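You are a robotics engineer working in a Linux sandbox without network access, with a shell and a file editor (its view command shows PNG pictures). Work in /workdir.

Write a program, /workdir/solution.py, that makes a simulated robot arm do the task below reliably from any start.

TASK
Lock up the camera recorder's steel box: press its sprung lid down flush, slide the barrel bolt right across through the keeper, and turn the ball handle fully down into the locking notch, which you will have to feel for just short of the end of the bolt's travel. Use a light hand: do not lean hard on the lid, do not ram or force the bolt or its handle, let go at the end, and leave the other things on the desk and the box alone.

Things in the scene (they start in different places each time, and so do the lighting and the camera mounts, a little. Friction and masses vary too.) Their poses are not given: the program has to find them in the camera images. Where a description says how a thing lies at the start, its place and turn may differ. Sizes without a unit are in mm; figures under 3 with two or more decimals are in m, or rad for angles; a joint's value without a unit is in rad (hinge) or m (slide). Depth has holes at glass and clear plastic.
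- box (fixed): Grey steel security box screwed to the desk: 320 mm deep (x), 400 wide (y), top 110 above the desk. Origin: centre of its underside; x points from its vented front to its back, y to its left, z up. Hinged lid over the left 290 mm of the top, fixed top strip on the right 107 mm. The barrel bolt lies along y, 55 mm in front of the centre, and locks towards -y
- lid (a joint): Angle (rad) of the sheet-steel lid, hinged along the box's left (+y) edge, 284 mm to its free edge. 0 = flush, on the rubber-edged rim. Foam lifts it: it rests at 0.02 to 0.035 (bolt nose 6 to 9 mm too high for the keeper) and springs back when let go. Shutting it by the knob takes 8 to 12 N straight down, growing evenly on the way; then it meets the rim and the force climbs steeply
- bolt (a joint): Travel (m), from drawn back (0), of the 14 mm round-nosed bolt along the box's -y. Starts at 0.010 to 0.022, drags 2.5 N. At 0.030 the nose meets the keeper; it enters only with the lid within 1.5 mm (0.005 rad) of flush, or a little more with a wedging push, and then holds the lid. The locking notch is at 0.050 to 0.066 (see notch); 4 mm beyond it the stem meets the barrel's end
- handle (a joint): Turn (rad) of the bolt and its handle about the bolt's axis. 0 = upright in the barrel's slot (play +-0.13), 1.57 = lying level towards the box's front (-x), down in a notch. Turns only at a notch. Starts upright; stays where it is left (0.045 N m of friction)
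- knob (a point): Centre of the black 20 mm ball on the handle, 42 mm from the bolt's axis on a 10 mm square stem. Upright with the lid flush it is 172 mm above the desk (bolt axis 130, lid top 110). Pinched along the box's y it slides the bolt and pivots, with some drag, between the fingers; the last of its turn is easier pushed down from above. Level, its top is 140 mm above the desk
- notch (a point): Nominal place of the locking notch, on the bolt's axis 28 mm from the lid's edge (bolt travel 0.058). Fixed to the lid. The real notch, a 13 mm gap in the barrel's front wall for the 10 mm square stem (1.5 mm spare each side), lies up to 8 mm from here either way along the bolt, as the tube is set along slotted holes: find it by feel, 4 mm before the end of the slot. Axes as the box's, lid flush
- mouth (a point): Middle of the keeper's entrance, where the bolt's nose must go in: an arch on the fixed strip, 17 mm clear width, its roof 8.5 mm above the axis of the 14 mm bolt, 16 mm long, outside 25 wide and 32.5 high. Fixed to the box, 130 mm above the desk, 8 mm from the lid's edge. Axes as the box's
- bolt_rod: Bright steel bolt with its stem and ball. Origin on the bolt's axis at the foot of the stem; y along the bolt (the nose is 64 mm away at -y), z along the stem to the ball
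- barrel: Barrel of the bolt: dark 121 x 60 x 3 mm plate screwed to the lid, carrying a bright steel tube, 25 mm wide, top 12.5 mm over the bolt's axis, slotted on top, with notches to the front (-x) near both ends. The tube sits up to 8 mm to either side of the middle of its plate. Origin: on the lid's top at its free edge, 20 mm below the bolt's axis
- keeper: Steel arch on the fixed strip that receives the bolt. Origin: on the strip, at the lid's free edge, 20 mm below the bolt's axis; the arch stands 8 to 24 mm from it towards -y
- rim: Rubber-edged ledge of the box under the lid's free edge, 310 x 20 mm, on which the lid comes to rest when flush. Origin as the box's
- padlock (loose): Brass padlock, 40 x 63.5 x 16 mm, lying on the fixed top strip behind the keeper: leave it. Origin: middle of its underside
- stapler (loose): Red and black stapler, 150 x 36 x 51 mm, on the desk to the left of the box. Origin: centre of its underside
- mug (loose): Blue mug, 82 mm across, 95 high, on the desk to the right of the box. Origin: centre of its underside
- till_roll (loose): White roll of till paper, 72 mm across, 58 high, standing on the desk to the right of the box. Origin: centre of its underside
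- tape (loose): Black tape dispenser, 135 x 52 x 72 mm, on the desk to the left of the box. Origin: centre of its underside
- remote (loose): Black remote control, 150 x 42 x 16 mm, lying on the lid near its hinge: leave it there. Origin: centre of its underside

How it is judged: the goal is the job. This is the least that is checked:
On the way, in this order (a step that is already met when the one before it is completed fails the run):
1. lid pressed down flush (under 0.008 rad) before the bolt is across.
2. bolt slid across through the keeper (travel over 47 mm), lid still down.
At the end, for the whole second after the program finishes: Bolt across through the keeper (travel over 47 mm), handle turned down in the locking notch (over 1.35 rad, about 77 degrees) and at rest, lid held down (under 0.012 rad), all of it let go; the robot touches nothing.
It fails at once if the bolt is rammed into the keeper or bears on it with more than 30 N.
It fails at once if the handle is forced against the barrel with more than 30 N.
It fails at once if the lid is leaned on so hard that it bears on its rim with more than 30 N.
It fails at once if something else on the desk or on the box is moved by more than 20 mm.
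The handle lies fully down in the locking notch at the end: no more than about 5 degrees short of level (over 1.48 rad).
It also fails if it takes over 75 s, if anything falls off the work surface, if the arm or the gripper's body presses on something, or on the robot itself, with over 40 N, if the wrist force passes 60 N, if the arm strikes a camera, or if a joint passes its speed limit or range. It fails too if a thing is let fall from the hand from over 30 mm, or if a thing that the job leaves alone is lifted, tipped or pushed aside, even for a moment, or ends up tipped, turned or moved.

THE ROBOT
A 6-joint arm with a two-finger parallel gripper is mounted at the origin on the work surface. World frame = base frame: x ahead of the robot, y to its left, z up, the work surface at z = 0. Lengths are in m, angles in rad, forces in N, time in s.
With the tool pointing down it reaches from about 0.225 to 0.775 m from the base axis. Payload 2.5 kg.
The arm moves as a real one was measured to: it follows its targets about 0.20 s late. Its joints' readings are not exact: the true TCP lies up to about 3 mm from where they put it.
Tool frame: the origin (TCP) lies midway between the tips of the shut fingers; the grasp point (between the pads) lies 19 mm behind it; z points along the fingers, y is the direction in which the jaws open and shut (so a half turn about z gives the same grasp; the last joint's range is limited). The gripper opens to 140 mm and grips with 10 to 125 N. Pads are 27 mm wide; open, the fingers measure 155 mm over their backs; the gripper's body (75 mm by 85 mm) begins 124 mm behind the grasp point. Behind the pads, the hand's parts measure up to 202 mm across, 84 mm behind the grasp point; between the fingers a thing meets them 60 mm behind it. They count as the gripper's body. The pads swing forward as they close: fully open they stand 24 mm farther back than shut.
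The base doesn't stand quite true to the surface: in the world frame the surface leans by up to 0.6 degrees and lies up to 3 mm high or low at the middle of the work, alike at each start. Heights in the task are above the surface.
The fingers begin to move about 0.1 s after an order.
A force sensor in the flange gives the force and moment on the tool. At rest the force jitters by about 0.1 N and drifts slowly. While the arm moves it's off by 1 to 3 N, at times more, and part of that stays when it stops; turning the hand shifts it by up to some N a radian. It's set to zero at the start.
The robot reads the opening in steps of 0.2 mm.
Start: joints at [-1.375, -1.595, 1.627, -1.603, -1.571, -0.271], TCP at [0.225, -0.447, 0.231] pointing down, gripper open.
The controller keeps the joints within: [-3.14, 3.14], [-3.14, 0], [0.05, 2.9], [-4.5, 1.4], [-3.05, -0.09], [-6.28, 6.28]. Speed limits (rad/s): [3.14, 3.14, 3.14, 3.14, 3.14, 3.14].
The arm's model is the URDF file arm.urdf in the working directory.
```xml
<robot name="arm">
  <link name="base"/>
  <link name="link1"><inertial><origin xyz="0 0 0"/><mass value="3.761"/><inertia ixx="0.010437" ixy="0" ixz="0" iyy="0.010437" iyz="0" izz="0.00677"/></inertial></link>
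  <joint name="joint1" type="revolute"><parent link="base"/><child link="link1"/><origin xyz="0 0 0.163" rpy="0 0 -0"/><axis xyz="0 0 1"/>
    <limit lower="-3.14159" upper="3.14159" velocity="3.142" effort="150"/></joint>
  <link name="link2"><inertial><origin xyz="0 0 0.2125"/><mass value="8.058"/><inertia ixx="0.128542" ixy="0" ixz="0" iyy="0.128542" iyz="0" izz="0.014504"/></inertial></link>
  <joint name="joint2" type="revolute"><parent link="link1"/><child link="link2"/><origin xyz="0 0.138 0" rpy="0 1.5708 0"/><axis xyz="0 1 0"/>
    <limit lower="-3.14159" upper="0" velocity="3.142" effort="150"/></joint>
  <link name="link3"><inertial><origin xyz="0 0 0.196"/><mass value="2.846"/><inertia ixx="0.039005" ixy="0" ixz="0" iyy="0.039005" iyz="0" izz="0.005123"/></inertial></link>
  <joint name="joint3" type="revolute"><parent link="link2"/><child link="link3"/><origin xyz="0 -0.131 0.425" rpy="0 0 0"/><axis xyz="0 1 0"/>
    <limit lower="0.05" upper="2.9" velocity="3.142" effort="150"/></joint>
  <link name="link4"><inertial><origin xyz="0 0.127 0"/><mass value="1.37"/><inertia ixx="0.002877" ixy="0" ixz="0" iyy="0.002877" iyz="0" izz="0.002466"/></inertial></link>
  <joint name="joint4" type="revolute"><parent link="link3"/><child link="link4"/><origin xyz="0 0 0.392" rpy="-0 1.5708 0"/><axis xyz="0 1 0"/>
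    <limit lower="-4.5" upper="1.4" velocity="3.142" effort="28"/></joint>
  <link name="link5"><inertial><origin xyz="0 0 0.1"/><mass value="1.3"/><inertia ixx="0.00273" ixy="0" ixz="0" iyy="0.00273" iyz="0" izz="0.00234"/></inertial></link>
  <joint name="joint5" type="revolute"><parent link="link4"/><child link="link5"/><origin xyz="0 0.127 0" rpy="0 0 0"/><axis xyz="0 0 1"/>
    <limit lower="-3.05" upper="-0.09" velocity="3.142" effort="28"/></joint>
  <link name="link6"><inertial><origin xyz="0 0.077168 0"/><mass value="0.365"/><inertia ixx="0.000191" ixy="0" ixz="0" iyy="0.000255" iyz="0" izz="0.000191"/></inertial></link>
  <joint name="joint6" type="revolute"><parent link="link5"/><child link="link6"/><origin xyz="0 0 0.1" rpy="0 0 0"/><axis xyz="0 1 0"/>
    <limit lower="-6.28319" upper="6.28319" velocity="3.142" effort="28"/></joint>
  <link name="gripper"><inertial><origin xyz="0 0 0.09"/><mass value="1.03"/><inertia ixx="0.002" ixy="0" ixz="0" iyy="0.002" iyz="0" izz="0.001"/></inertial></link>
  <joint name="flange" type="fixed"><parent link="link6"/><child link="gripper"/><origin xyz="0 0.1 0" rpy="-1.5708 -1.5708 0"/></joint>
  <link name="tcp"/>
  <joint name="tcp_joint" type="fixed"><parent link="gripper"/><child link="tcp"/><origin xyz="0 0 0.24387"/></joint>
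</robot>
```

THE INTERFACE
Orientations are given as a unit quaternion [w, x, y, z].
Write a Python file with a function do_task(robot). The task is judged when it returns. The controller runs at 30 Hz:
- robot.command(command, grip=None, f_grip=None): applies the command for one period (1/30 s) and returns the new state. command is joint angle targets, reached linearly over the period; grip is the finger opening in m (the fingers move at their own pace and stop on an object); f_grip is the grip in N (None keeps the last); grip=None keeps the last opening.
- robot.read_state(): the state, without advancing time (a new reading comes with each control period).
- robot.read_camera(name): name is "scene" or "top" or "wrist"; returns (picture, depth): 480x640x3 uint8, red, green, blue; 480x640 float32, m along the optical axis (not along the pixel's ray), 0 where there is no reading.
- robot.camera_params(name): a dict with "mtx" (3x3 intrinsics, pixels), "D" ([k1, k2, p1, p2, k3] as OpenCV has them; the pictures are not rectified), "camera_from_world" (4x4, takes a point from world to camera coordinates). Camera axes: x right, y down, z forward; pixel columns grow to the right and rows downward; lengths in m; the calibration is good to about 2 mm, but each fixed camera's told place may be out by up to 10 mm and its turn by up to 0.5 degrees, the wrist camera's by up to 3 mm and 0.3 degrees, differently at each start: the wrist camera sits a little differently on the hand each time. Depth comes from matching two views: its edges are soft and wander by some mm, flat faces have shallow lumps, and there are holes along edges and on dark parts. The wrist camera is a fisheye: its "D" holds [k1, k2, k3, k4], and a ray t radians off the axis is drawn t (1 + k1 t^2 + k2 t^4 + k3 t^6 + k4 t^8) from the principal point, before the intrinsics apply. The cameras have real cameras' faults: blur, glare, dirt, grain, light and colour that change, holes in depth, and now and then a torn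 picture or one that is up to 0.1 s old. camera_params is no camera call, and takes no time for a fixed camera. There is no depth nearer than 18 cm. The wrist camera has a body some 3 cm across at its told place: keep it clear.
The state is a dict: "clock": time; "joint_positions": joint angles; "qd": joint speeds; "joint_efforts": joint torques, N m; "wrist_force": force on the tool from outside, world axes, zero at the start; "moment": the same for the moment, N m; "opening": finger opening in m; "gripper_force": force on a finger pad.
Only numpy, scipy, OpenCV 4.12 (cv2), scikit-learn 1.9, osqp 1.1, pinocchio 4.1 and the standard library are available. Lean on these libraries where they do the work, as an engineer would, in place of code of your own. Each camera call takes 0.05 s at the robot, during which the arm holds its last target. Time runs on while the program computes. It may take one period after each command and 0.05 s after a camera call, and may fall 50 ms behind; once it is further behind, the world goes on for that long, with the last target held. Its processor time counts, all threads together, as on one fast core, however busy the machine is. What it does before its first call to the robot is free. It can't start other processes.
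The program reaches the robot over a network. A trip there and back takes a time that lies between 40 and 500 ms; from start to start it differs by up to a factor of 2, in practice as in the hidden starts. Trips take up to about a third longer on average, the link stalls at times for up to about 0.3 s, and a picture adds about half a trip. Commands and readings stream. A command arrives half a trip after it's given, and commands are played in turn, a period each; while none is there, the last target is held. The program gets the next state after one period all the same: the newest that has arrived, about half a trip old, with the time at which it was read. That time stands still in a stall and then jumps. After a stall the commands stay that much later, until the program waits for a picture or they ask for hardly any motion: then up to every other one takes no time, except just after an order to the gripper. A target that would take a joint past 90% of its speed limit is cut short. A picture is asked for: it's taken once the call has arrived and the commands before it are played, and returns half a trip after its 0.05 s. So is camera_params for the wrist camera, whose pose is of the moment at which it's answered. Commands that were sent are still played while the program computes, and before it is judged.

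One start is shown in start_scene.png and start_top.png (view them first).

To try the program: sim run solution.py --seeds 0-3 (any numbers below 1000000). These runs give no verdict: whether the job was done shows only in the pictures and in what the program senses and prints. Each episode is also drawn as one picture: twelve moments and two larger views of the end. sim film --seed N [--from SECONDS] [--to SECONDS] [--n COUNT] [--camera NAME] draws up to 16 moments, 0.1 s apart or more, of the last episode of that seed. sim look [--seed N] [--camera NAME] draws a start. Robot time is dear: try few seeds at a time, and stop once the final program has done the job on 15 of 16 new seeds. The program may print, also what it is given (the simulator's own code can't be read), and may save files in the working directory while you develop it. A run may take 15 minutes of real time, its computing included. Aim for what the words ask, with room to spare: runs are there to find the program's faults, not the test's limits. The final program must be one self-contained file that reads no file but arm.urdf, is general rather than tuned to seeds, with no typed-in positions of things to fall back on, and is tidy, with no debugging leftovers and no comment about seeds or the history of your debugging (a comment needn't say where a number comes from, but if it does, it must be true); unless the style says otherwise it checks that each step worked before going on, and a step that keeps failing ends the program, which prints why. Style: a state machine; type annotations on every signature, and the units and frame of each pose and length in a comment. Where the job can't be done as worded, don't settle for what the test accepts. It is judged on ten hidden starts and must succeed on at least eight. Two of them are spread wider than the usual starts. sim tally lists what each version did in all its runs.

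View /workdir/start_scene.png

View /workdir/start_top.png

```bash
cd /workdir; ls -la; sim --help; sim run --help; sim look --help; sim film --help; nproc; python3 -V; python3 -c "import matplotlib"
```

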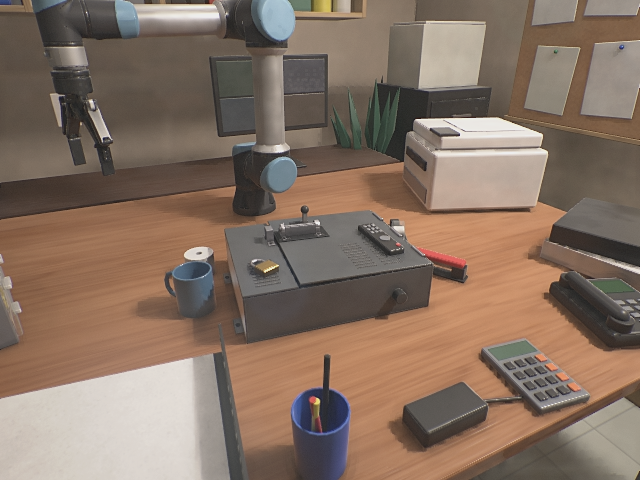

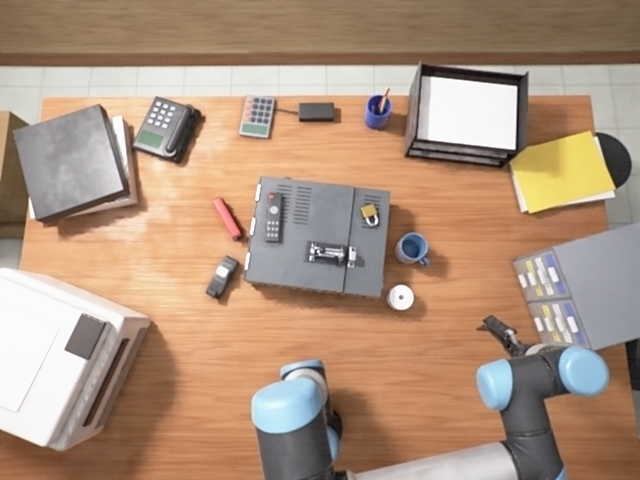

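```text
total 760
drwxr-xr-x  3 agent agent   4096 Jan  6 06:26 .
drwxr-xr-x 23 root  root    4096 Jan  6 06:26 ..
-rw-r--r--  1 agent agent   2854 Jan  1  1970 arm.urdf
drwxr-xr-x  2 agent agent   4096 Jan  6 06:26 pics
-rw-r--r--  1 agent agent 401002 Jan  1  1970 start_scene.png
-rw-r--r--  1 agent agent 357449 Jan  1  1970 start_top.png
usage: sim [-h] {run,look,film,tally} ...

positional arguments:
  {run,look,film,tally}

options:
  -h, --help            show this help message and exit
usage: sim run [-h] [--seeds SEEDS] [--film] program

positional arguments:
  program

options:
  -h, --help     show this help message and exit
  --seeds SEEDS
  --film
usage: sim look [-h] [--seed SEED] [--camera CAMERA]

options:
  -h, --help       show this help message and exit
  --seed SEED
  --camera CAMERA
usage: sim film [-h] [--seed SEED] [--from START] [--to STOP] [--n N]
                [--camera CAMERA]

options:
  -h, --help       show this help message and exit
  --seed SEED
  --from START
  --to STOP
  --n N
  --camera CAMERA
4
Python 3.13.15
Traceback (most recent call last):
  File "<string>", line 1, in <module>
    import matplotlib
ModuleNotFoundError: No module named 'matplotlib'
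```

```bash
cd /workdir; ls pics; mkdir -p data; cat > probe0.py <<'E'
import numpy as np, pickle, cv2, pinocchio as pin
def do_task(robot):
    np.set_printoptions(precision=4,suppress=True)
    s=robot.read_state(); print(s)
    out={'s':s}
    for n in ['top','scene','wrist']:
        p=robot.camera_params(n); im,d=robot.read_camera(n); out[n]=(im,d,p); print(n,p, robot.read_state()['clock'])
    m=pin.buildModelFromUrdf('arm.urdf'); da=m.createData(); pin.framesForwardKinematics(m,da,np.array(s['joint_positions']))
    T=da.oMf[m.getFrameId('tcp')].homogeneous; print(T); print(np.linalg.inv(T)@np.linalg.inv(out['wrist'][2]['camera_from_world']))
    import time
    pickle.dump(out,open('data/p0_%d.pkl'%(time.time()*1000%1e8),'wb'))
E
sim run probe0.py --seeds 0; sim look --seed 0 --camera wrist; ls data pics
```

```text
seed 0: ran (2.23 s, 0.08 s of it while the program computed)
  peaks (forces smoothed over 0.04 s; joint_speed as a share of its limit): {'wrist_N': 0.05, 'joint_speed': 0.0}
  printed:
    {'clock': 0.0, 'joint_positions': array([-1.3753, -1.5945,  1.6272, -1.6035, -1.5708, -0.2714]), 'qd': array([ 0.0006, -0.0004, -0.0009,  0.    , -0.0007,  0.0001]), 'joint_efforts': array([  0.2253, -22.9418, -23.6955,  -2.6415,   0.0157,   0.0043]), 'wrist_force': array([0., 0., 0.]), 'moment': array([-0.    , -0.0006,  0.0004]), 'gripper_force': 0.0, 'opening': 0.14007999999999998}
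    top {'mtx': array([[426.5867,   0.    , 319.5   ],
           [  0.    , 426.5867, 239.5   ],
           [  0.    ,   0.    ,   1.    ]]), 'D': array([-0.05,  0.06,  0.  ,  0.  ,  0.  ]), 'camera_from_world': array([[-0.0101, -0.9999,  0.0067, -0.0003],
           [-0.9843,  0.0088, -0.1764,  0.5554],
           [ 0.1763, -0.0084, -0.9843,  1.2429],
           [ 0.    ,  0.    ,  0.    ,  1.    ]])} 0.2583
    scene {'mtx': array([[412.52,   0.  , 319.5 ],
           [  0.  , 412.52, 239.5 ],
           [  0.  ,   0.  ,   1.  ]]), 'D': array([-0.,  0.,  0.,  0.,  0.]), 'camera_from_world': array([[ 0.4282,  0.9037, -0.0012, -0.2345],
           [ 0.4052, -0.1932, -0.8936, -0.0988],
           [-0.8078,  0.3821, -0.4489,  1.4597],
           [ 0.    ,  0.    ,  0.    ,  1.    ]])} 0.5083
    wrist {'mtx': array([[419.3,   0. , 319.5],
           [  0. , 419. , 239.5],
           [  0. ,   0. ,   1. ]]), 'D': array([-0.012,  0.   ,  0.   ,  0.   ]), 'camera_from_world': array([[-0.8932, -0.4496, -0.0005,  0.0114],
           [-0.439 ,  0.8718,  0.2175,  0.4592],
           [-0.0973,  0.1945, -0.9761,  0.5685],
           [ 0.    ,  0.    ,  0.    ,  1.    ]])} 0.8667
    [[ 0.4501 -0.893  -0.      0.225 ]
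     [-0.893  -0.4501  0.     -0.4465]
     [-0.     -0.     -1.      0.2312]
     [ 0.      0.      0.      1.    ]]
    [[-0.0005 -0.9761 -0.2174  0.0719]
     [ 1.     -0.0004 -0.0006 -0.011 ]
     [ 0.0005 -0.2174  0.9761 -0.2239]
     [ 0.      0.      0.      1.    ]]
1 run
picture: /workdir/pics/look_1.png
data:
p0_16813286.pkl

pics:
look_1.png
```

View /workdir/pics/look_1.png

```bash
cd /workdir; for s in 1 2 3; do sim look --seed $s --camera top; done; cat arm.urdf | head -5; python3 - <<'E'
import pickle,glob,cv2,numpy as np
o=pickle.load(open(glob.glob('data/p0*')[0],'rb'))
im,d,p=o['top']
v,u=np.mgrid[:480,:640]
r=cv2.undistortPoints(np.stack([u,v],-1).reshape(-1,1,2).astype('f4'),p['mtx'],p['D']).reshape(480,640,2)
P=np.dstack([r*d[...,None],d]);T=np.linalg.inv(p['camera_from_world']);W=P@T[:3,:3].T+T[:3,3]
z=np.clip((W[...,2]+.02)/.2,0,1);c=cv2.applyColorMap((z*255).astype('u1'),cv2.COLORMAP_TURBO);c[d==0]=0
cv2.imwrite('pics/a.png',cv2.resize(np.hstack([im[120:360,180:460,::-1],c[120:360,180:460]]),None,fx=3,fy=3))
E
```

View /workdir/pics/a.png

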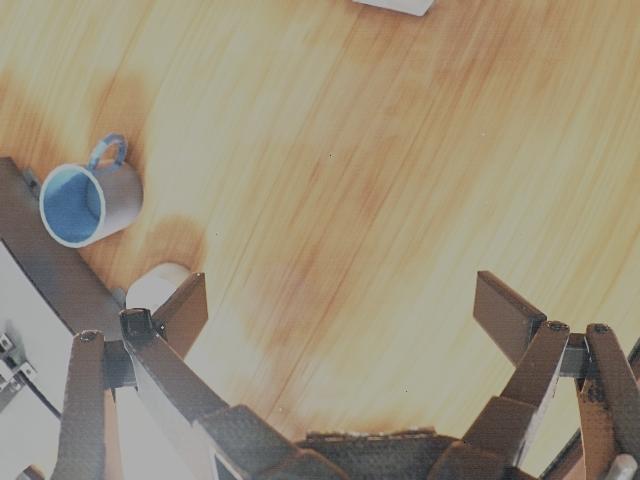

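```text
picture: /workdir/pics/look_2.png
picture: /workdir/pics/look_3.png
picture: /workdir/pics/look_4.png
<robot name="arm">
  <link name="base"/>
  <link name="link1"><inertial><origin xyz="0 0 0"/><mass value="3.761"/><inertia ixx="0.010437" ixy="0" ixz="0" iyy="0.010437" iyz="0" izz="0.00677"/></inertial></link>
  <joint name="joint1" type="revolute"><parent link="base"/><child link="link1"/><origin xyz="0 0 0.163" rpy="0 0 -0"/><axis xyz="0 0 1"/>
    <limit lower="-3.14159" upper="3.14159" velocity="3.142" effort="150"/></joint>
```

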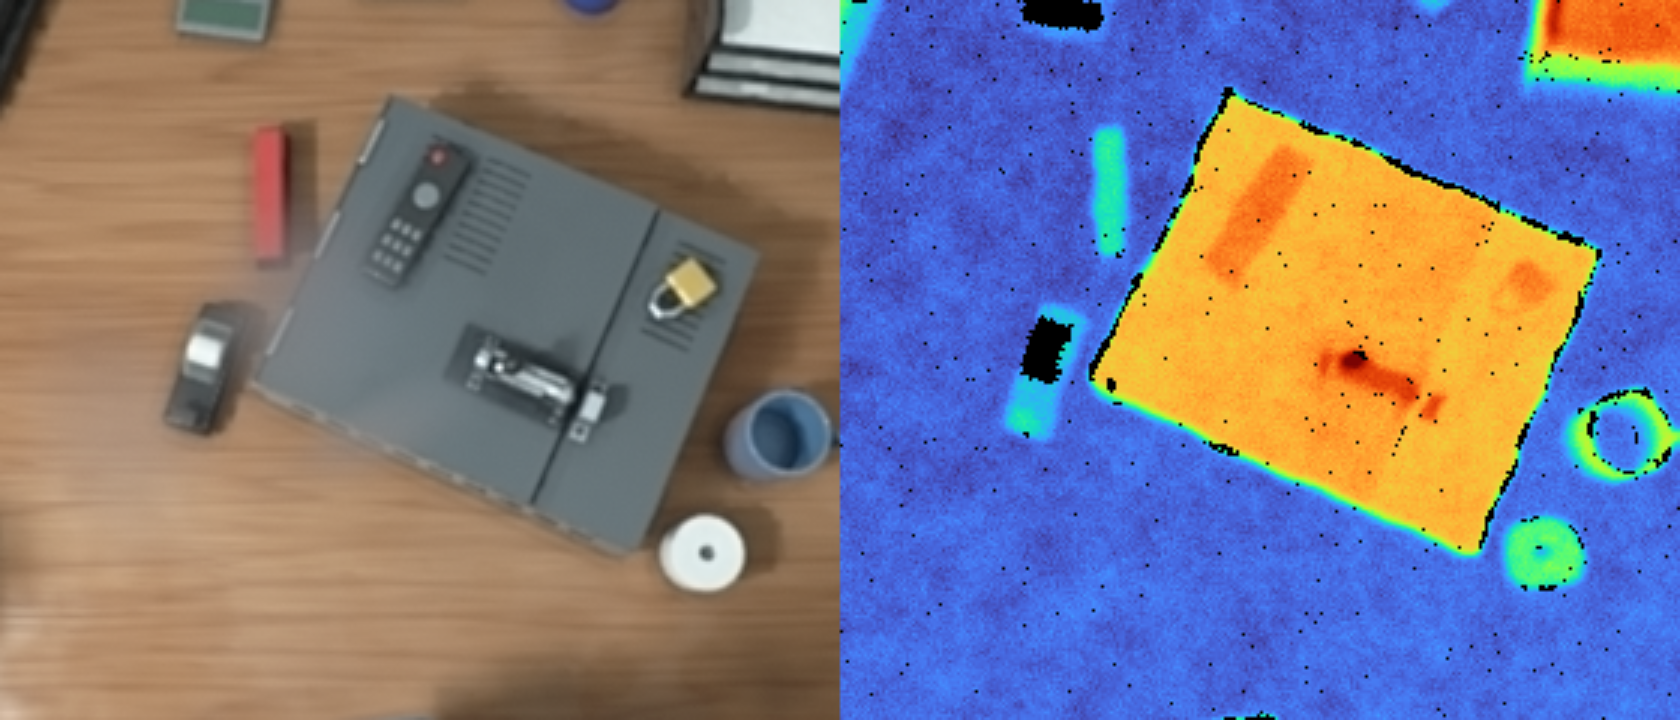

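```bash
cd /workdir; python3 - <<'E'
import cv2,numpy as np
ims=[cv2.imread(f'pics/look_{i}.png') for i in (2,3,4)]
cv2.imwrite('pics/a.png',np.hstack(ims))
E
```

View /workdir/pics/a.png

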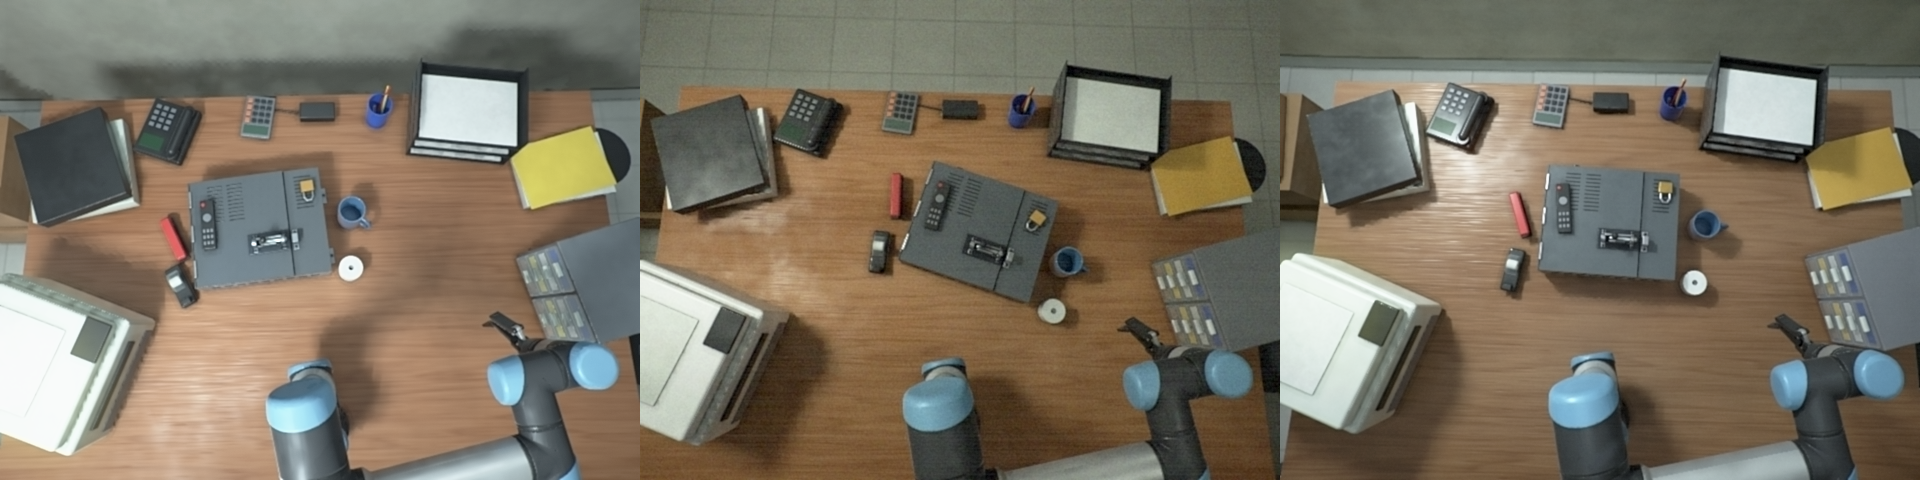

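```bash
cd /workdir; cat > lib0.py <<'E'
import numpy as np, pickle, cv2, pinocchio as pin, time
np.set_printoptions(precision=4,suppress=True,linewidth=160)
m=pin.buildModelFromUrdf('arm.urdf'); da=m.createData(); F=m.getFrameId('tcp')
def fk(q):
    pin.framesForwardKinematics(m,da,np.array(q)); return da.oMf[F].homogeneous.copy()
def ik(T,q):
    q=np.array(q)
    for i in range(30):
        J=pin.computeFrameJacobian(m,da,q,F,pin.LOCAL_WORLD_ALIGNED); C=fk(q)
        e=np.r_[T[:3,3]-C[:3,3],pin.log3(T[:3,:3]@C[:3,:3].T)]
        if np.linalg.norm(e)<1e-7:break
        dq=np.linalg.solve(J,e); q=q+dq*min(1,.4/abs(dq).max())
    return q
def pose(p,yaw):
    c,s=np.cos(yaw),np.sin(yaw);T=np.eye(4);T[:3,:3]=[[c,s,0],[s,-c,0],[0,0,-1]];T[:3,3]=p;return T
def cloud(d,p,fish=False):
    v,u=np.mgrid[:480,:640]
    f=cv2.fisheye.undistortPoints if fish else cv2.undistortPoints
    r=f(np.stack([u,v],-1).reshape(-1,1,2).astype('f8'),p['mtx'],p['D']).reshape(480,640,2)
    P=np.dstack([r*d[...,None],d]);T=np.linalg.inv(p['camera_from_world']);return P@T[:3,:3].T+T[:3,3]
def findbox(d,p):
    W=cloud(d,p)
    mk=((d>0)&(W[...,2]>.09)&(W[...,2]<.2)).astype('u1')
    mk=cv2.morphologyEx(mk,cv2.MORPH_OPEN,np.ones((3,3)))
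    n,l,st,_=cv2.connectedComponentsWithStats(mk);best=None
    for i in range(1,n):
        if st[i,4]<5000:continue
        c,(a,b),an=cv2.minAreaRect(W[l==i][:,:2].astype('f4'))
        if a>b:a,b,an=b,a,an+90
        e=abs(a-.32)+abs(b-.4)
        if best is None or e<best[0]:best=(e,np.array(c),np.radians((an+90)%180-90),a,b,np.median(W[l==i][:,2]))
    return best
E
cat > probe1.py <<'E'
exec(open('lib0.py').read())
def do_task(robot):
    s=robot.read_state();q=np.array(s['joint_positions']);out={}
    p=robot.camera_params('top');im,d=robot.read_camera('top');out['top']=(im,d,p)
    b=findbox(d,p);print(b);yaw=b[2];R=np.array([[np.cos(yaw),-np.sin(yaw)],[np.sin(yaw),np.cos(yaw)]])
    def go(T,t,g):
        nonlocal q
        q1=ik(T,q);n=int(t*30)
        for i in range(1,n+1):
            u=i/n;robot.command(q+(q1-q)*u**3*(10-15*u+6*u*u),grip=g)
        q=q1
        for i in range(15):robot.command(q)
    def shot(k):
        im,d=robot.read_camera('wrist');p=robot.camera_params('wrist');out[k]=(im,d,p,robot.read_state())
    k=b[1]+R@[-.055,-.02]
    go(pose([*k,.30],yaw),2.5,.06);shot('a')
    go(pose([*k,.215],yaw),1,.06);shot('b')
    go(pose([*k,.215],yaw),.5,0);shot('c')
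    go(pose([*k,.215],yaw-1.5),1.5,.06)
    go(pose([*k,.215],yaw-np.pi),1.5,.06);shot('d')
    out['box']=b
    pickle.dump(out,open('data/p1_%d.pkl'%(b[1][0]*1e5),'wb'))
E
sim run probe1.py --seeds 0-2; cat > v1.py <<'E'
exec(open('lib0.py').read())
import glob
for j,f in enumerate(sorted(glob.glob('data/p1*'))):
    o=pickle.load(open(f,'rb'));r=[]
    for k in 'bcd':
        im,d,p,s=o[k];W=cloud(d,p,True)
        z=np.clip((W[...,2]-.1)/.09,0,1);c=cv2.applyColorMap((z*255).astype('u1'),cv2.COLORMAP_TURBO);c[d==0]=0
        r.append(np.vstack([im[...,::-1],c]))
        print((np.linalg.inv(fk(s['joint_positions']))@np.linalg.inv(p['camera_from_world']))[:3,3],s['wrist_force'],s['opening'],s['clock'])
    cv2.imwrite(f'pics/w{j}.png',np.hstack(r))
E
python3 v1.py
```

View /workdir/pics/w0.png

View /workdir/pics/w1.png

View /workdir/pics/w2.png

```text
seed 0: ran (13.45 s, 0.92 s of it while the program computed)
  peaks (forces smoothed over 0.04 s; joint_speed as a share of its limit): {'wrist_N': 0.63, 'joint_speed': 0.62}
  printed:
    (0.017055629491806, array([ 0.5895, -0.0926]), np.float64(-0.43412428613879767), 0.33115440607070923, 0.4059012234210968, np.float64(0.1165000136549722))
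seed 1: ran (14.02 s, 1.46 s of it while the program computed)
  peaks (forces smoothed over 0.04 s; joint_speed as a share of its limit): {'wrist_N': 0.99, 'joint_speed': 0.62}
  printed:
    (0.0105074334144592, array([0.5831, 0.1997]), np.float64(0.10061927766688636), 0.3290608525276184, 0.4014465808868408, np.float64(0.10895294464788052))
seed 2: ran (13.16 s, 0.38 s of it while the program computed)
  peaks (forces smoothed over 0.04 s; joint_speed as a share of its limit): {'wrist_N': 0.65, 'joint_speed': 0.62}
  printed:
    (0.01902544379234311, array([ 0.5855, -0.0629]), np.float64(-0.30863187451651986), 0.3332211673259735, 0.40580427646636963, np.float64(0.11684406640414746))
seed 0 drawn, picture: /workdir/pics/film_4_0.png
seed 1 drawn, picture: /workdir/pics/film_4_1.png
seed 2 drawn, picture: /workdir/pics/film_4_2.png
3 run
[ 0.0719 -0.0109 -0.2239] [1.6467 4.7765 0.4594] 0.059946 6.8833
[ 0.0719 -0.0109 -0.2239] [1.5013 4.5613 0.3731] 0.0 8.275
[ 0.0719 -0.0109 -0.2239] [-6.4045  2.1573  0.6256] 0.059946 12.6583
[ 0.0719 -0.011  -0.2239] [-0.0846  1.0491  0.6967] 0.059946 5.9333
[ 0.0719 -0.0109 -0.2239] [-0.0839  1.0238  0.6953] 0.0 7.3583
[ 0.0719 -0.011  -0.2238] [-2.5987 -0.0597  0.5802] 0.059946 11.7833
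[ 0.0719 -0.011  -0.2239] [-3.7793 -0.4346  0.164 ] 0.059946 6.3333
[ 0.0719 -0.011  -0.2239] [-3.6538 -0.3015  0.2503] 0.0 7.7167
[ 0.0719 -0.011  -0.2239] [  2.0365 -11.0766   0.4617] 0.059946 12.0917
```

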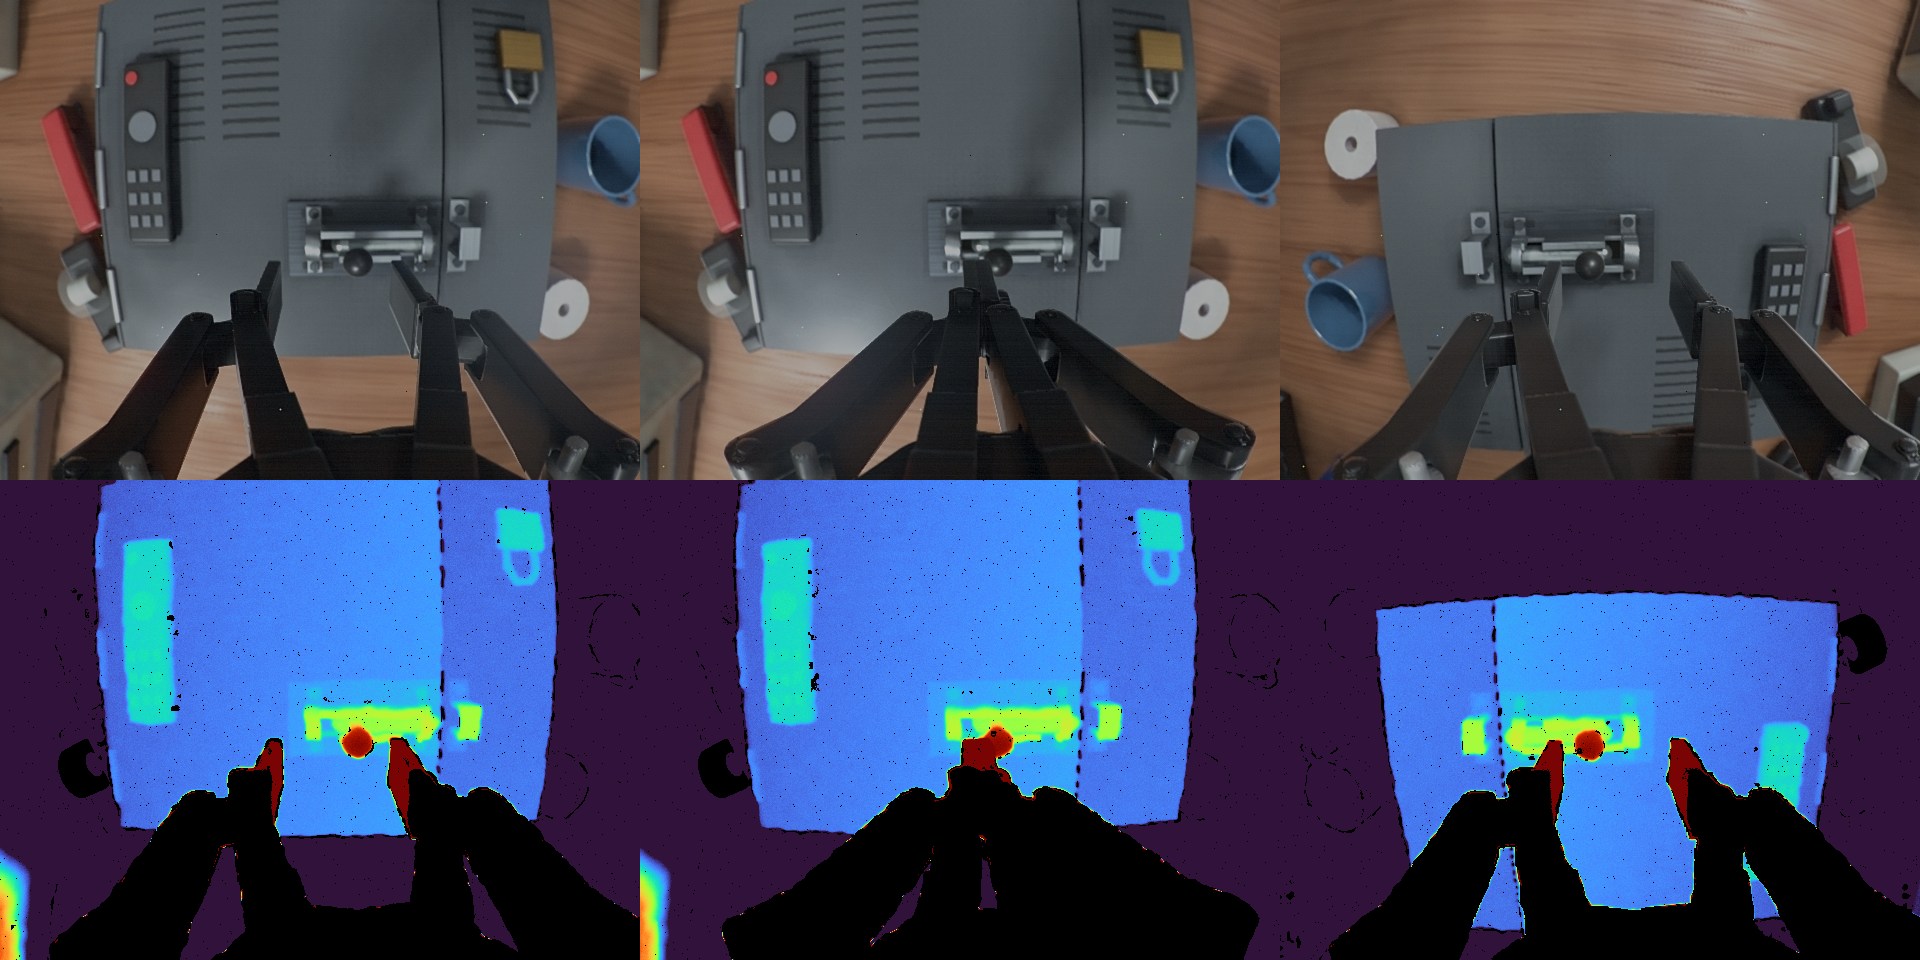

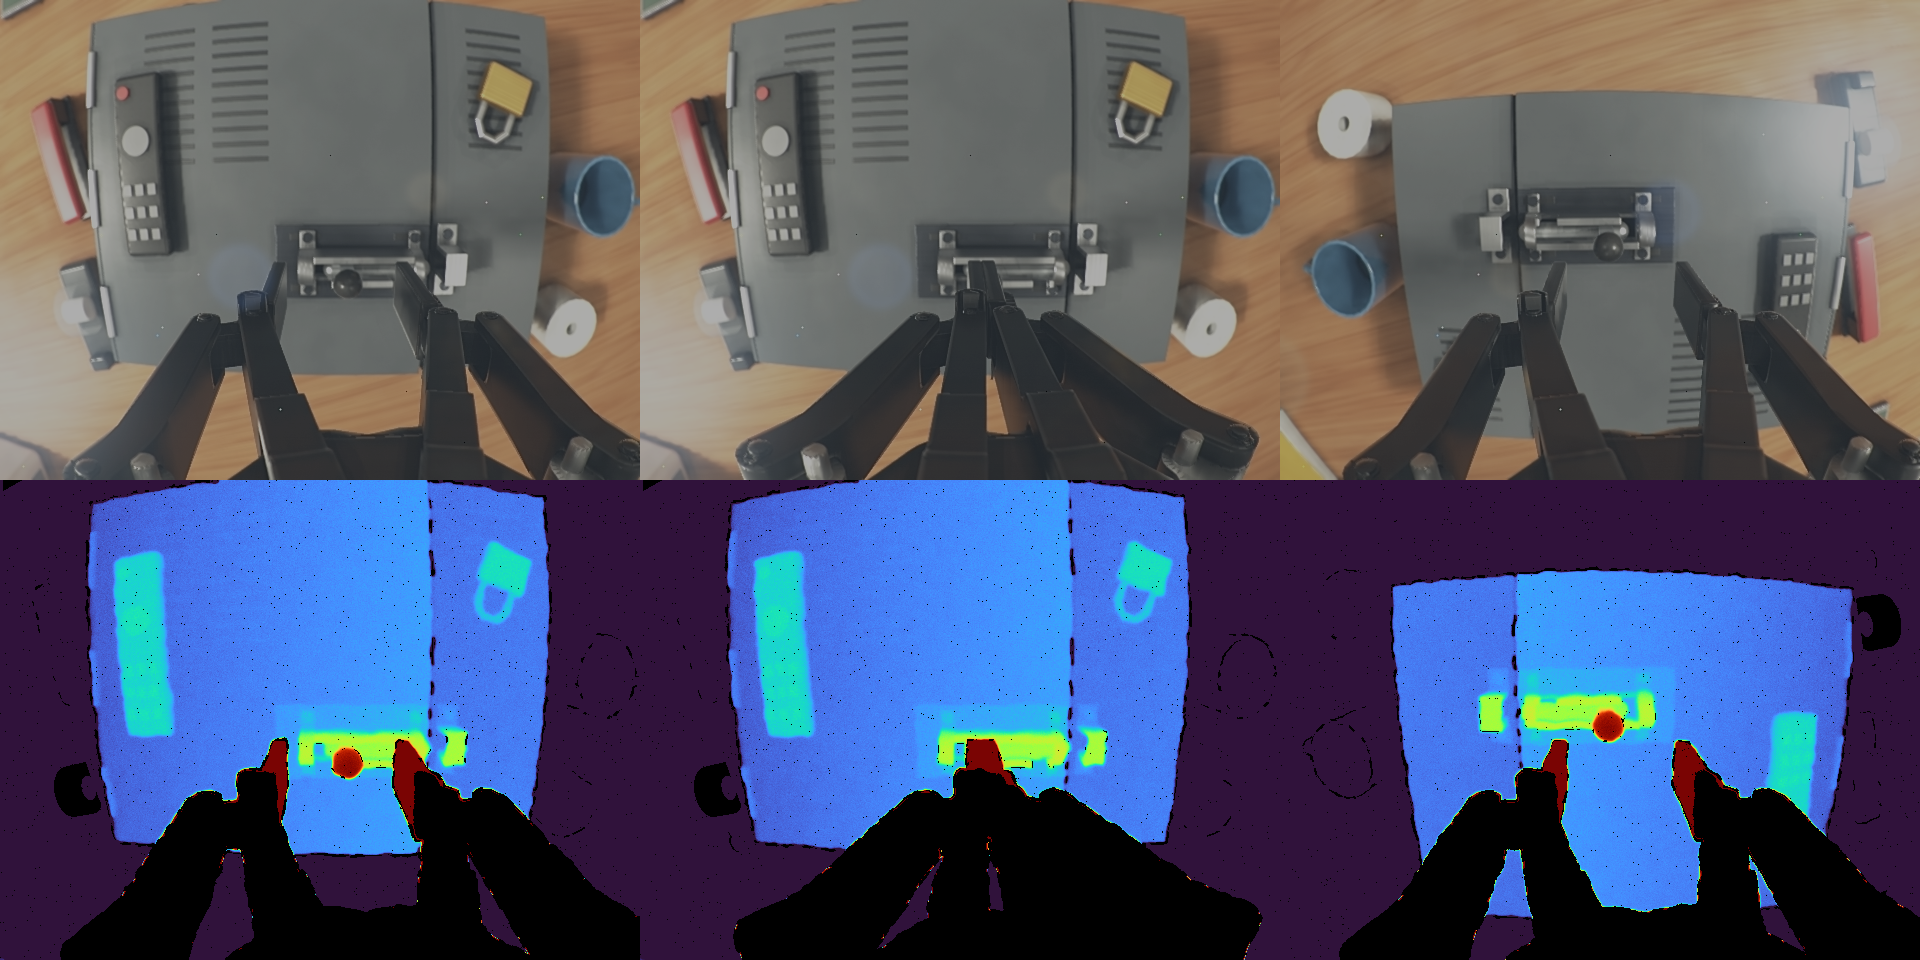

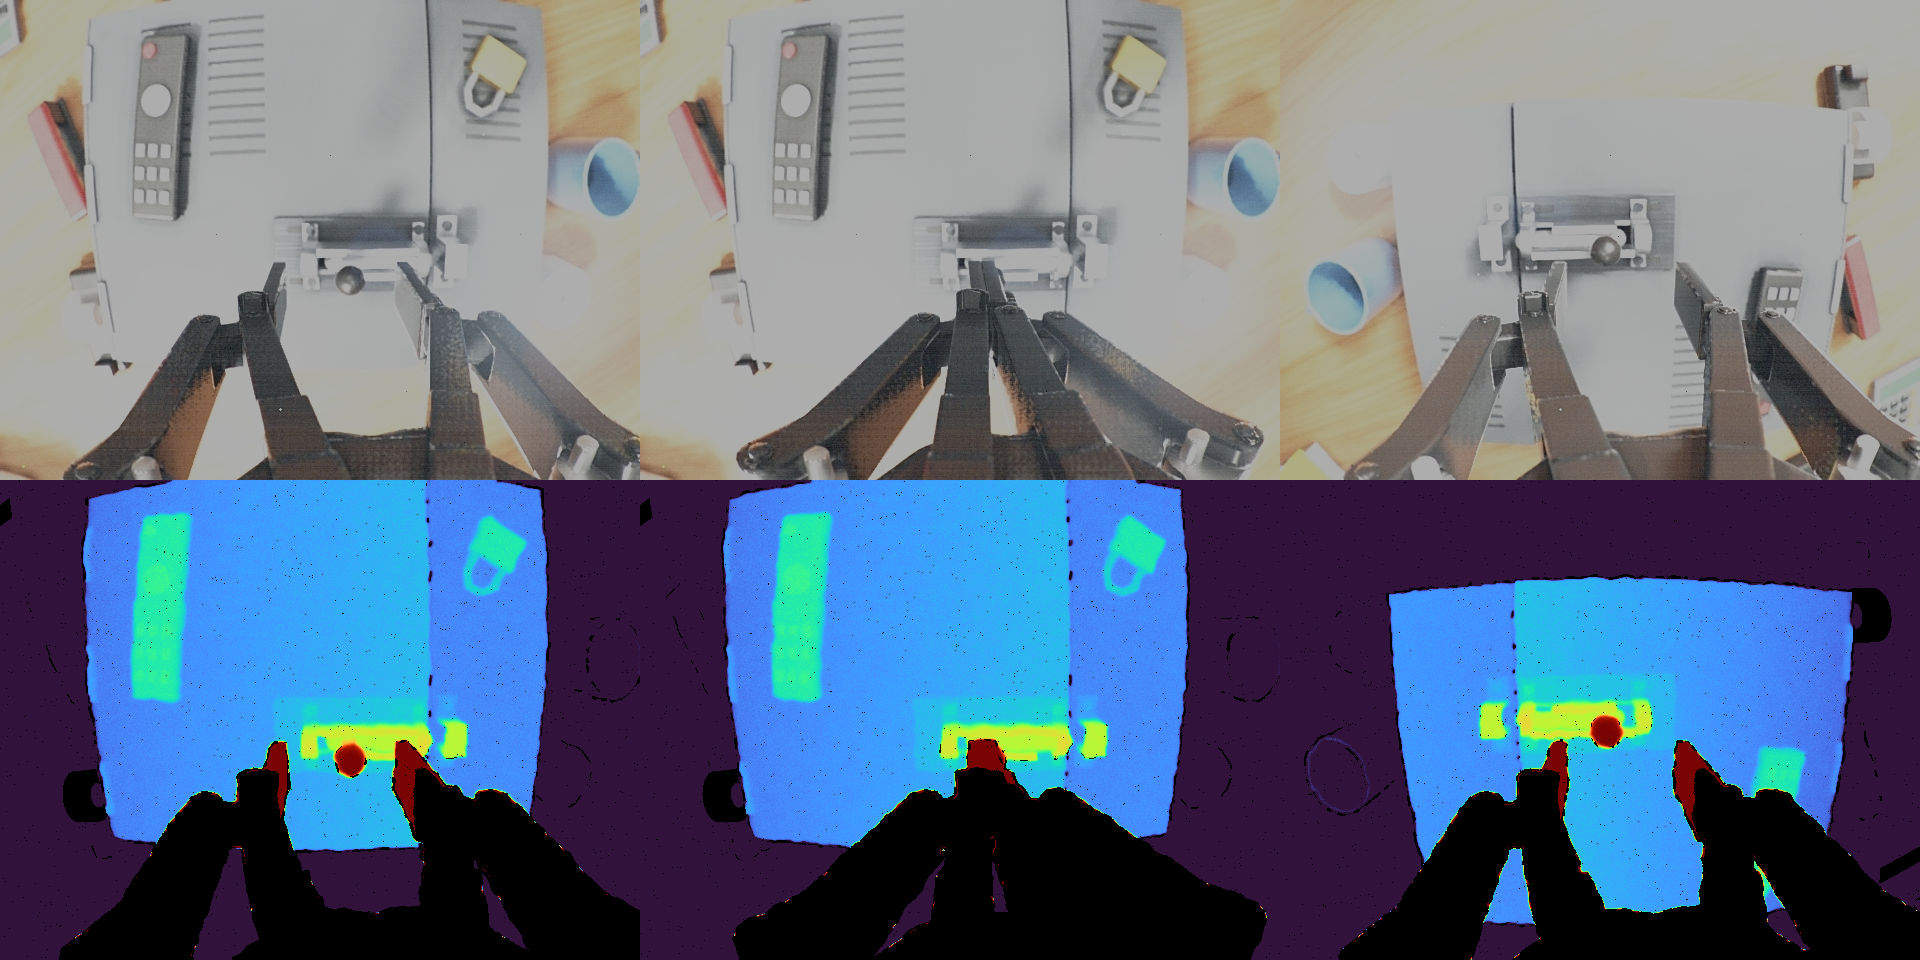

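```bash
cd /workdir; cat > v2.py <<'E'
exec(open('lib0.py').read())
import glob
from scipy.optimize import least_squares
def rot(a): return np.array([[np.cos(a),-np.sin(a),0],[np.sin(a),np.cos(a),0],[0,0,1]])
def plane(P):
    A=np.c_[P[:,:2],np.ones(len(P))];k=abs(P[:,2]-np.median(P[:,2]))<.006
    for t in (.003,.002,.0015,.0015):
        c=np.linalg.lstsq(A[k],P[k,2],rcond=None)[0];k=abs(A@c-P[:,2])<t
    return c,(A@c-P[:,2])[k].std()
tiles=[]
for j,f in enumerate(sorted(glob.glob('data/p1*'))):
    o=pickle.load(open(f,'rb'));b=o['box'];print(f,b[1],np.degrees(b[2]));row=[]
    for k in 'abd':
        im,d,p,s=o[k];W=cloud(d,p,True);C=np.linalg.inv(p['camera_from_world'])[:3,3]
        c0=np.r_[b[1],0];yaw=b[2]
        B=(W-c0)@rot(yaw)
        ok=d>0
        st,sd=plane(B[ok&(abs(B[...,0])<.14)&(B[...,1]<-.11)&(B[...,1]>-.18)&(B[...,2]<.14)])
        li,ld=plane(B[ok&(abs(B[...,0])<.14)&(B[...,1]>-.07)&(B[...,1]<.18)&(B[...,2]<.14)])
        # edges
        h=B[...,2]-np.maximum(B[...,:2]@st[:2]+st[2],B[...,:2]@li[:2]+li[2]-1)
        top=(ok&(h>-.012)&(h<.03)).astype('u1');top=cv2.morphologyEx(top,cv2.MORPH_CLOSE,np.ones((3,3)))
        desk=(ok&(h<-.012)).astype('u1');desk=cv2.morphologyEx(desk,cv2.MORPH_OPEN,np.ones((2,2)))
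        e=(top>0)&ok&(cv2.erode(top,np.ones((3,3)))==0)&(cv2.dilate(desk,np.ones((11,11)))>0)
        E=B[e];Cb=(C-c0)@rot(yaw);zt=E[:,2]-h[e];E=Cb+(E-Cb)*((zt-Cb[2])/(E[:,2]-Cb[2]))[:,None]
        res=[]
        for ax,v,lim in((0,-.16,.18),(0,.16,.18),(1,-.2,.14),(1,.2,.14)):
            q=E[(abs(E[:,ax]-v)<.025)&(abs(E[:,1-ax])<lim)]
            if ax==0:q=q[q[:,1]<.18]
            if len(q)<60:res.append(None);continue
            r=least_squares(lambda x:q[:,ax]-x[0]-x[1]*q[:,1-ax],[np.median(q[:,ax]),0],loss='cauchy',f_scale=.001)
            res.append('%.1f/%.2f(%d)'%(r.x[0]*1e3,np.degrees(r.x[1])*(1 if ax else -1),len(q)))
        Q=B[ok&(np.hypot(B[...,0]+.055,B[...,1]+.02)<.028)&(h>.058)&(h<.088)]
        ztop=np.percentile(Q[:,2],90);Q2=Q[Q[:,2]>ztop-.008]
        r=least_squares(lambda x:np.linalg.norm(Q2-x,axis=1)-.01,Q2.mean(0)-[0,0,.006],loss='soft_l1',f_scale=.0005)
        kb=r.x
        # silhouette
        dd=(Q-Cb);dd/=np.linalg.norm(dd,axis=1)[:,None];u=dd.mean(0);sil=Cb+u*(kb[2]-Cb[2])/u[2]
        K=B[ok&(abs(B[...,0]+.055)<.035)&(abs(B[...,1]+.106)<.025)&(h>.0305)&(h<.0345)]
        print(' ',k,'strip',st*1e3,'lid',li*1e3,'sd %.2f'%(ld*1e3),res,'\n     ball',kb*1e3,len(Q2),'sil',sil*1e3,'over lid %.1f'%((kb[2]-kb[:2]@li[:2]-li[2])*1e3), 'step %.2f'%((li-st)@[-.055,-.09,1]*1e3))
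        g=np.zeros((200,400));sel=ok&(abs(B[...,0]-kb[0])<.049)&(abs(B[...,1]+.04)<.099)
        ii=((kb[0]+.05-B[sel][:,0])*2000).astype(int);jj=((.06-B[sel][:,1])*2000).astype(int);np.maximum.at(g,(ii,jj),h[sel])
        g=np.where(g==0,cv2.dilate(g,np.ones((3,3))),g)
        row.append(cv2.resize(cv2.applyColorMap((np.clip(g/.05,0,1)*255).astype('u1'),cv2.COLORMAP_TURBO),None,fx=1.6,fy=1.6))
    tiles.append(np.hstack(row))
cv2.imwrite('pics/a.png',np.vstack(tiles))
E
python3 v2.py
```

View /workdir/pics/a.png

```text
data/p1_58314.pkl [0.5831 0.1997] 5.765059947967529
  a strip [ -6.7737  -6.3862 111.3565] lid [ -6.5687 -29.0918 115.5354] sd 0.70 ['-158.8/0.62(227)', '159.3/0.90(381)', '-212.8/1.34(279)', '182.5/0.94(287)'] 
     ball [-56.0187 -33.5029 178.3491] 321 sil [-55.8123 -33.8533 178.3491] over lid 61.5 step 6.21
  b strip [ -6.2529  -7.6654 111.2269] lid [ -6.57   -28.8086 115.6121] sd 0.67 ['-159.3/0.19(223)', None, '-212.8/1.21(336)', '182.8/0.82(346)'] 
     ball [-56.3237 -33.1862 178.418 ] 538 sil [-56.1661 -33.2607 178.418 ] over lid 61.5 step 6.31
  d strip [ -3.6929  -9.9674 111.5691] lid [ -3.5085 -32.3623 115.6402] sd 0.66 ['-154.0/1.00(493)', '162.8/0.69(106)', '-217.6/1.24(288)', '177.6/0.51(221)'] 
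     ball [-51.8751 -38.1942 178.5348] 517 sil [-52.4259 -37.7046 178.5348] over lid 61.5 step 6.08
data/p1_58550.pkl [ 0.5855 -0.0629] -17.683303833007812
  a strip [ -3.0783 -11.6001 111.3791] lid [ -3.7899 -33.5331 115.6487] sd 0.71 ['-177.8/-0.34(159)', '141.2/0.16(390)', '-204.3/0.54(294)', '191.0/0.29(297)'] 
     ball [-70.342  -27.581  178.6999] 325 sil [-70.0817 -27.3733 178.6999] over lid 61.9 step 6.28
  b strip [ -3.0111 -11.6165 111.5677] lid [ -3.3244 -33.4007 115.7937] sd 0.67 ['-178.1/-0.53(208)', '140.8/0.25(239)', '-204.1/0.55(347)', '191.6/0.34(362)'] 
     ball [-69.8968 -26.7846 178.8614] 572 sil [-69.9526 -26.8743 178.8614] over lid 61.9 step 6.20
  d strip [ -3.1827  -7.0688 111.8436] lid [ -3.1629 -30.4081 115.9823] sd 0.66 ['-170.9/0.38(481)', '144.8/0.25(91)', '-202.8/0.59(290)', '192.3/-0.00(251)'] 
     ball [-64.9046 -26.0673 178.5477] 560 sil [-64.9442 -25.8227 178.5477] over lid 61.6 step 6.24
data/p1_58946.pkl [ 0.5895 -0.0926] -24.873489379882812
  a strip [ -2.5089  -6.998  114.7913] lid [ -3.4186 -31.6573 120.0277] sd 0.70 ['-171.3/0.17(172)', '146.5/0.84(395)', '-201.0/1.12(283)', '192.5/0.74(275)'] 
     ball [-66.6746 -28.4727 182.6069] 317 sil [-66.8287 -28.3998 182.6069] over lid 61.4 step 7.51
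  b strip [ -2.9732  -4.8863 114.8708] lid [ -2.9922 -31.642  119.7367] sd 0.67 ['-171.7/0.12(188)', '146.2/0.87(111)', '-201.5/0.86(345)', '191.6/0.81(349)'] 
     ball [-66.4377 -28.3616 182.3955] 581 sil [-66.557  -28.377  182.3955] over lid 61.6 step 7.27
  d strip [ -0.7393 -13.6359 114.9028] lid [ -0.4787 -41.0501 119.7636] sd 0.66 ['-165.4/0.95(489)', '149.5/0.63(99)', '-201.4/1.12(291)', '191.6/0.14(244)'] 
     ball [-62.3903 -27.1172 182.5055] 618 sil [-62.5333 -27.0867 182.5055] over lid 61.6 step 7.31
```

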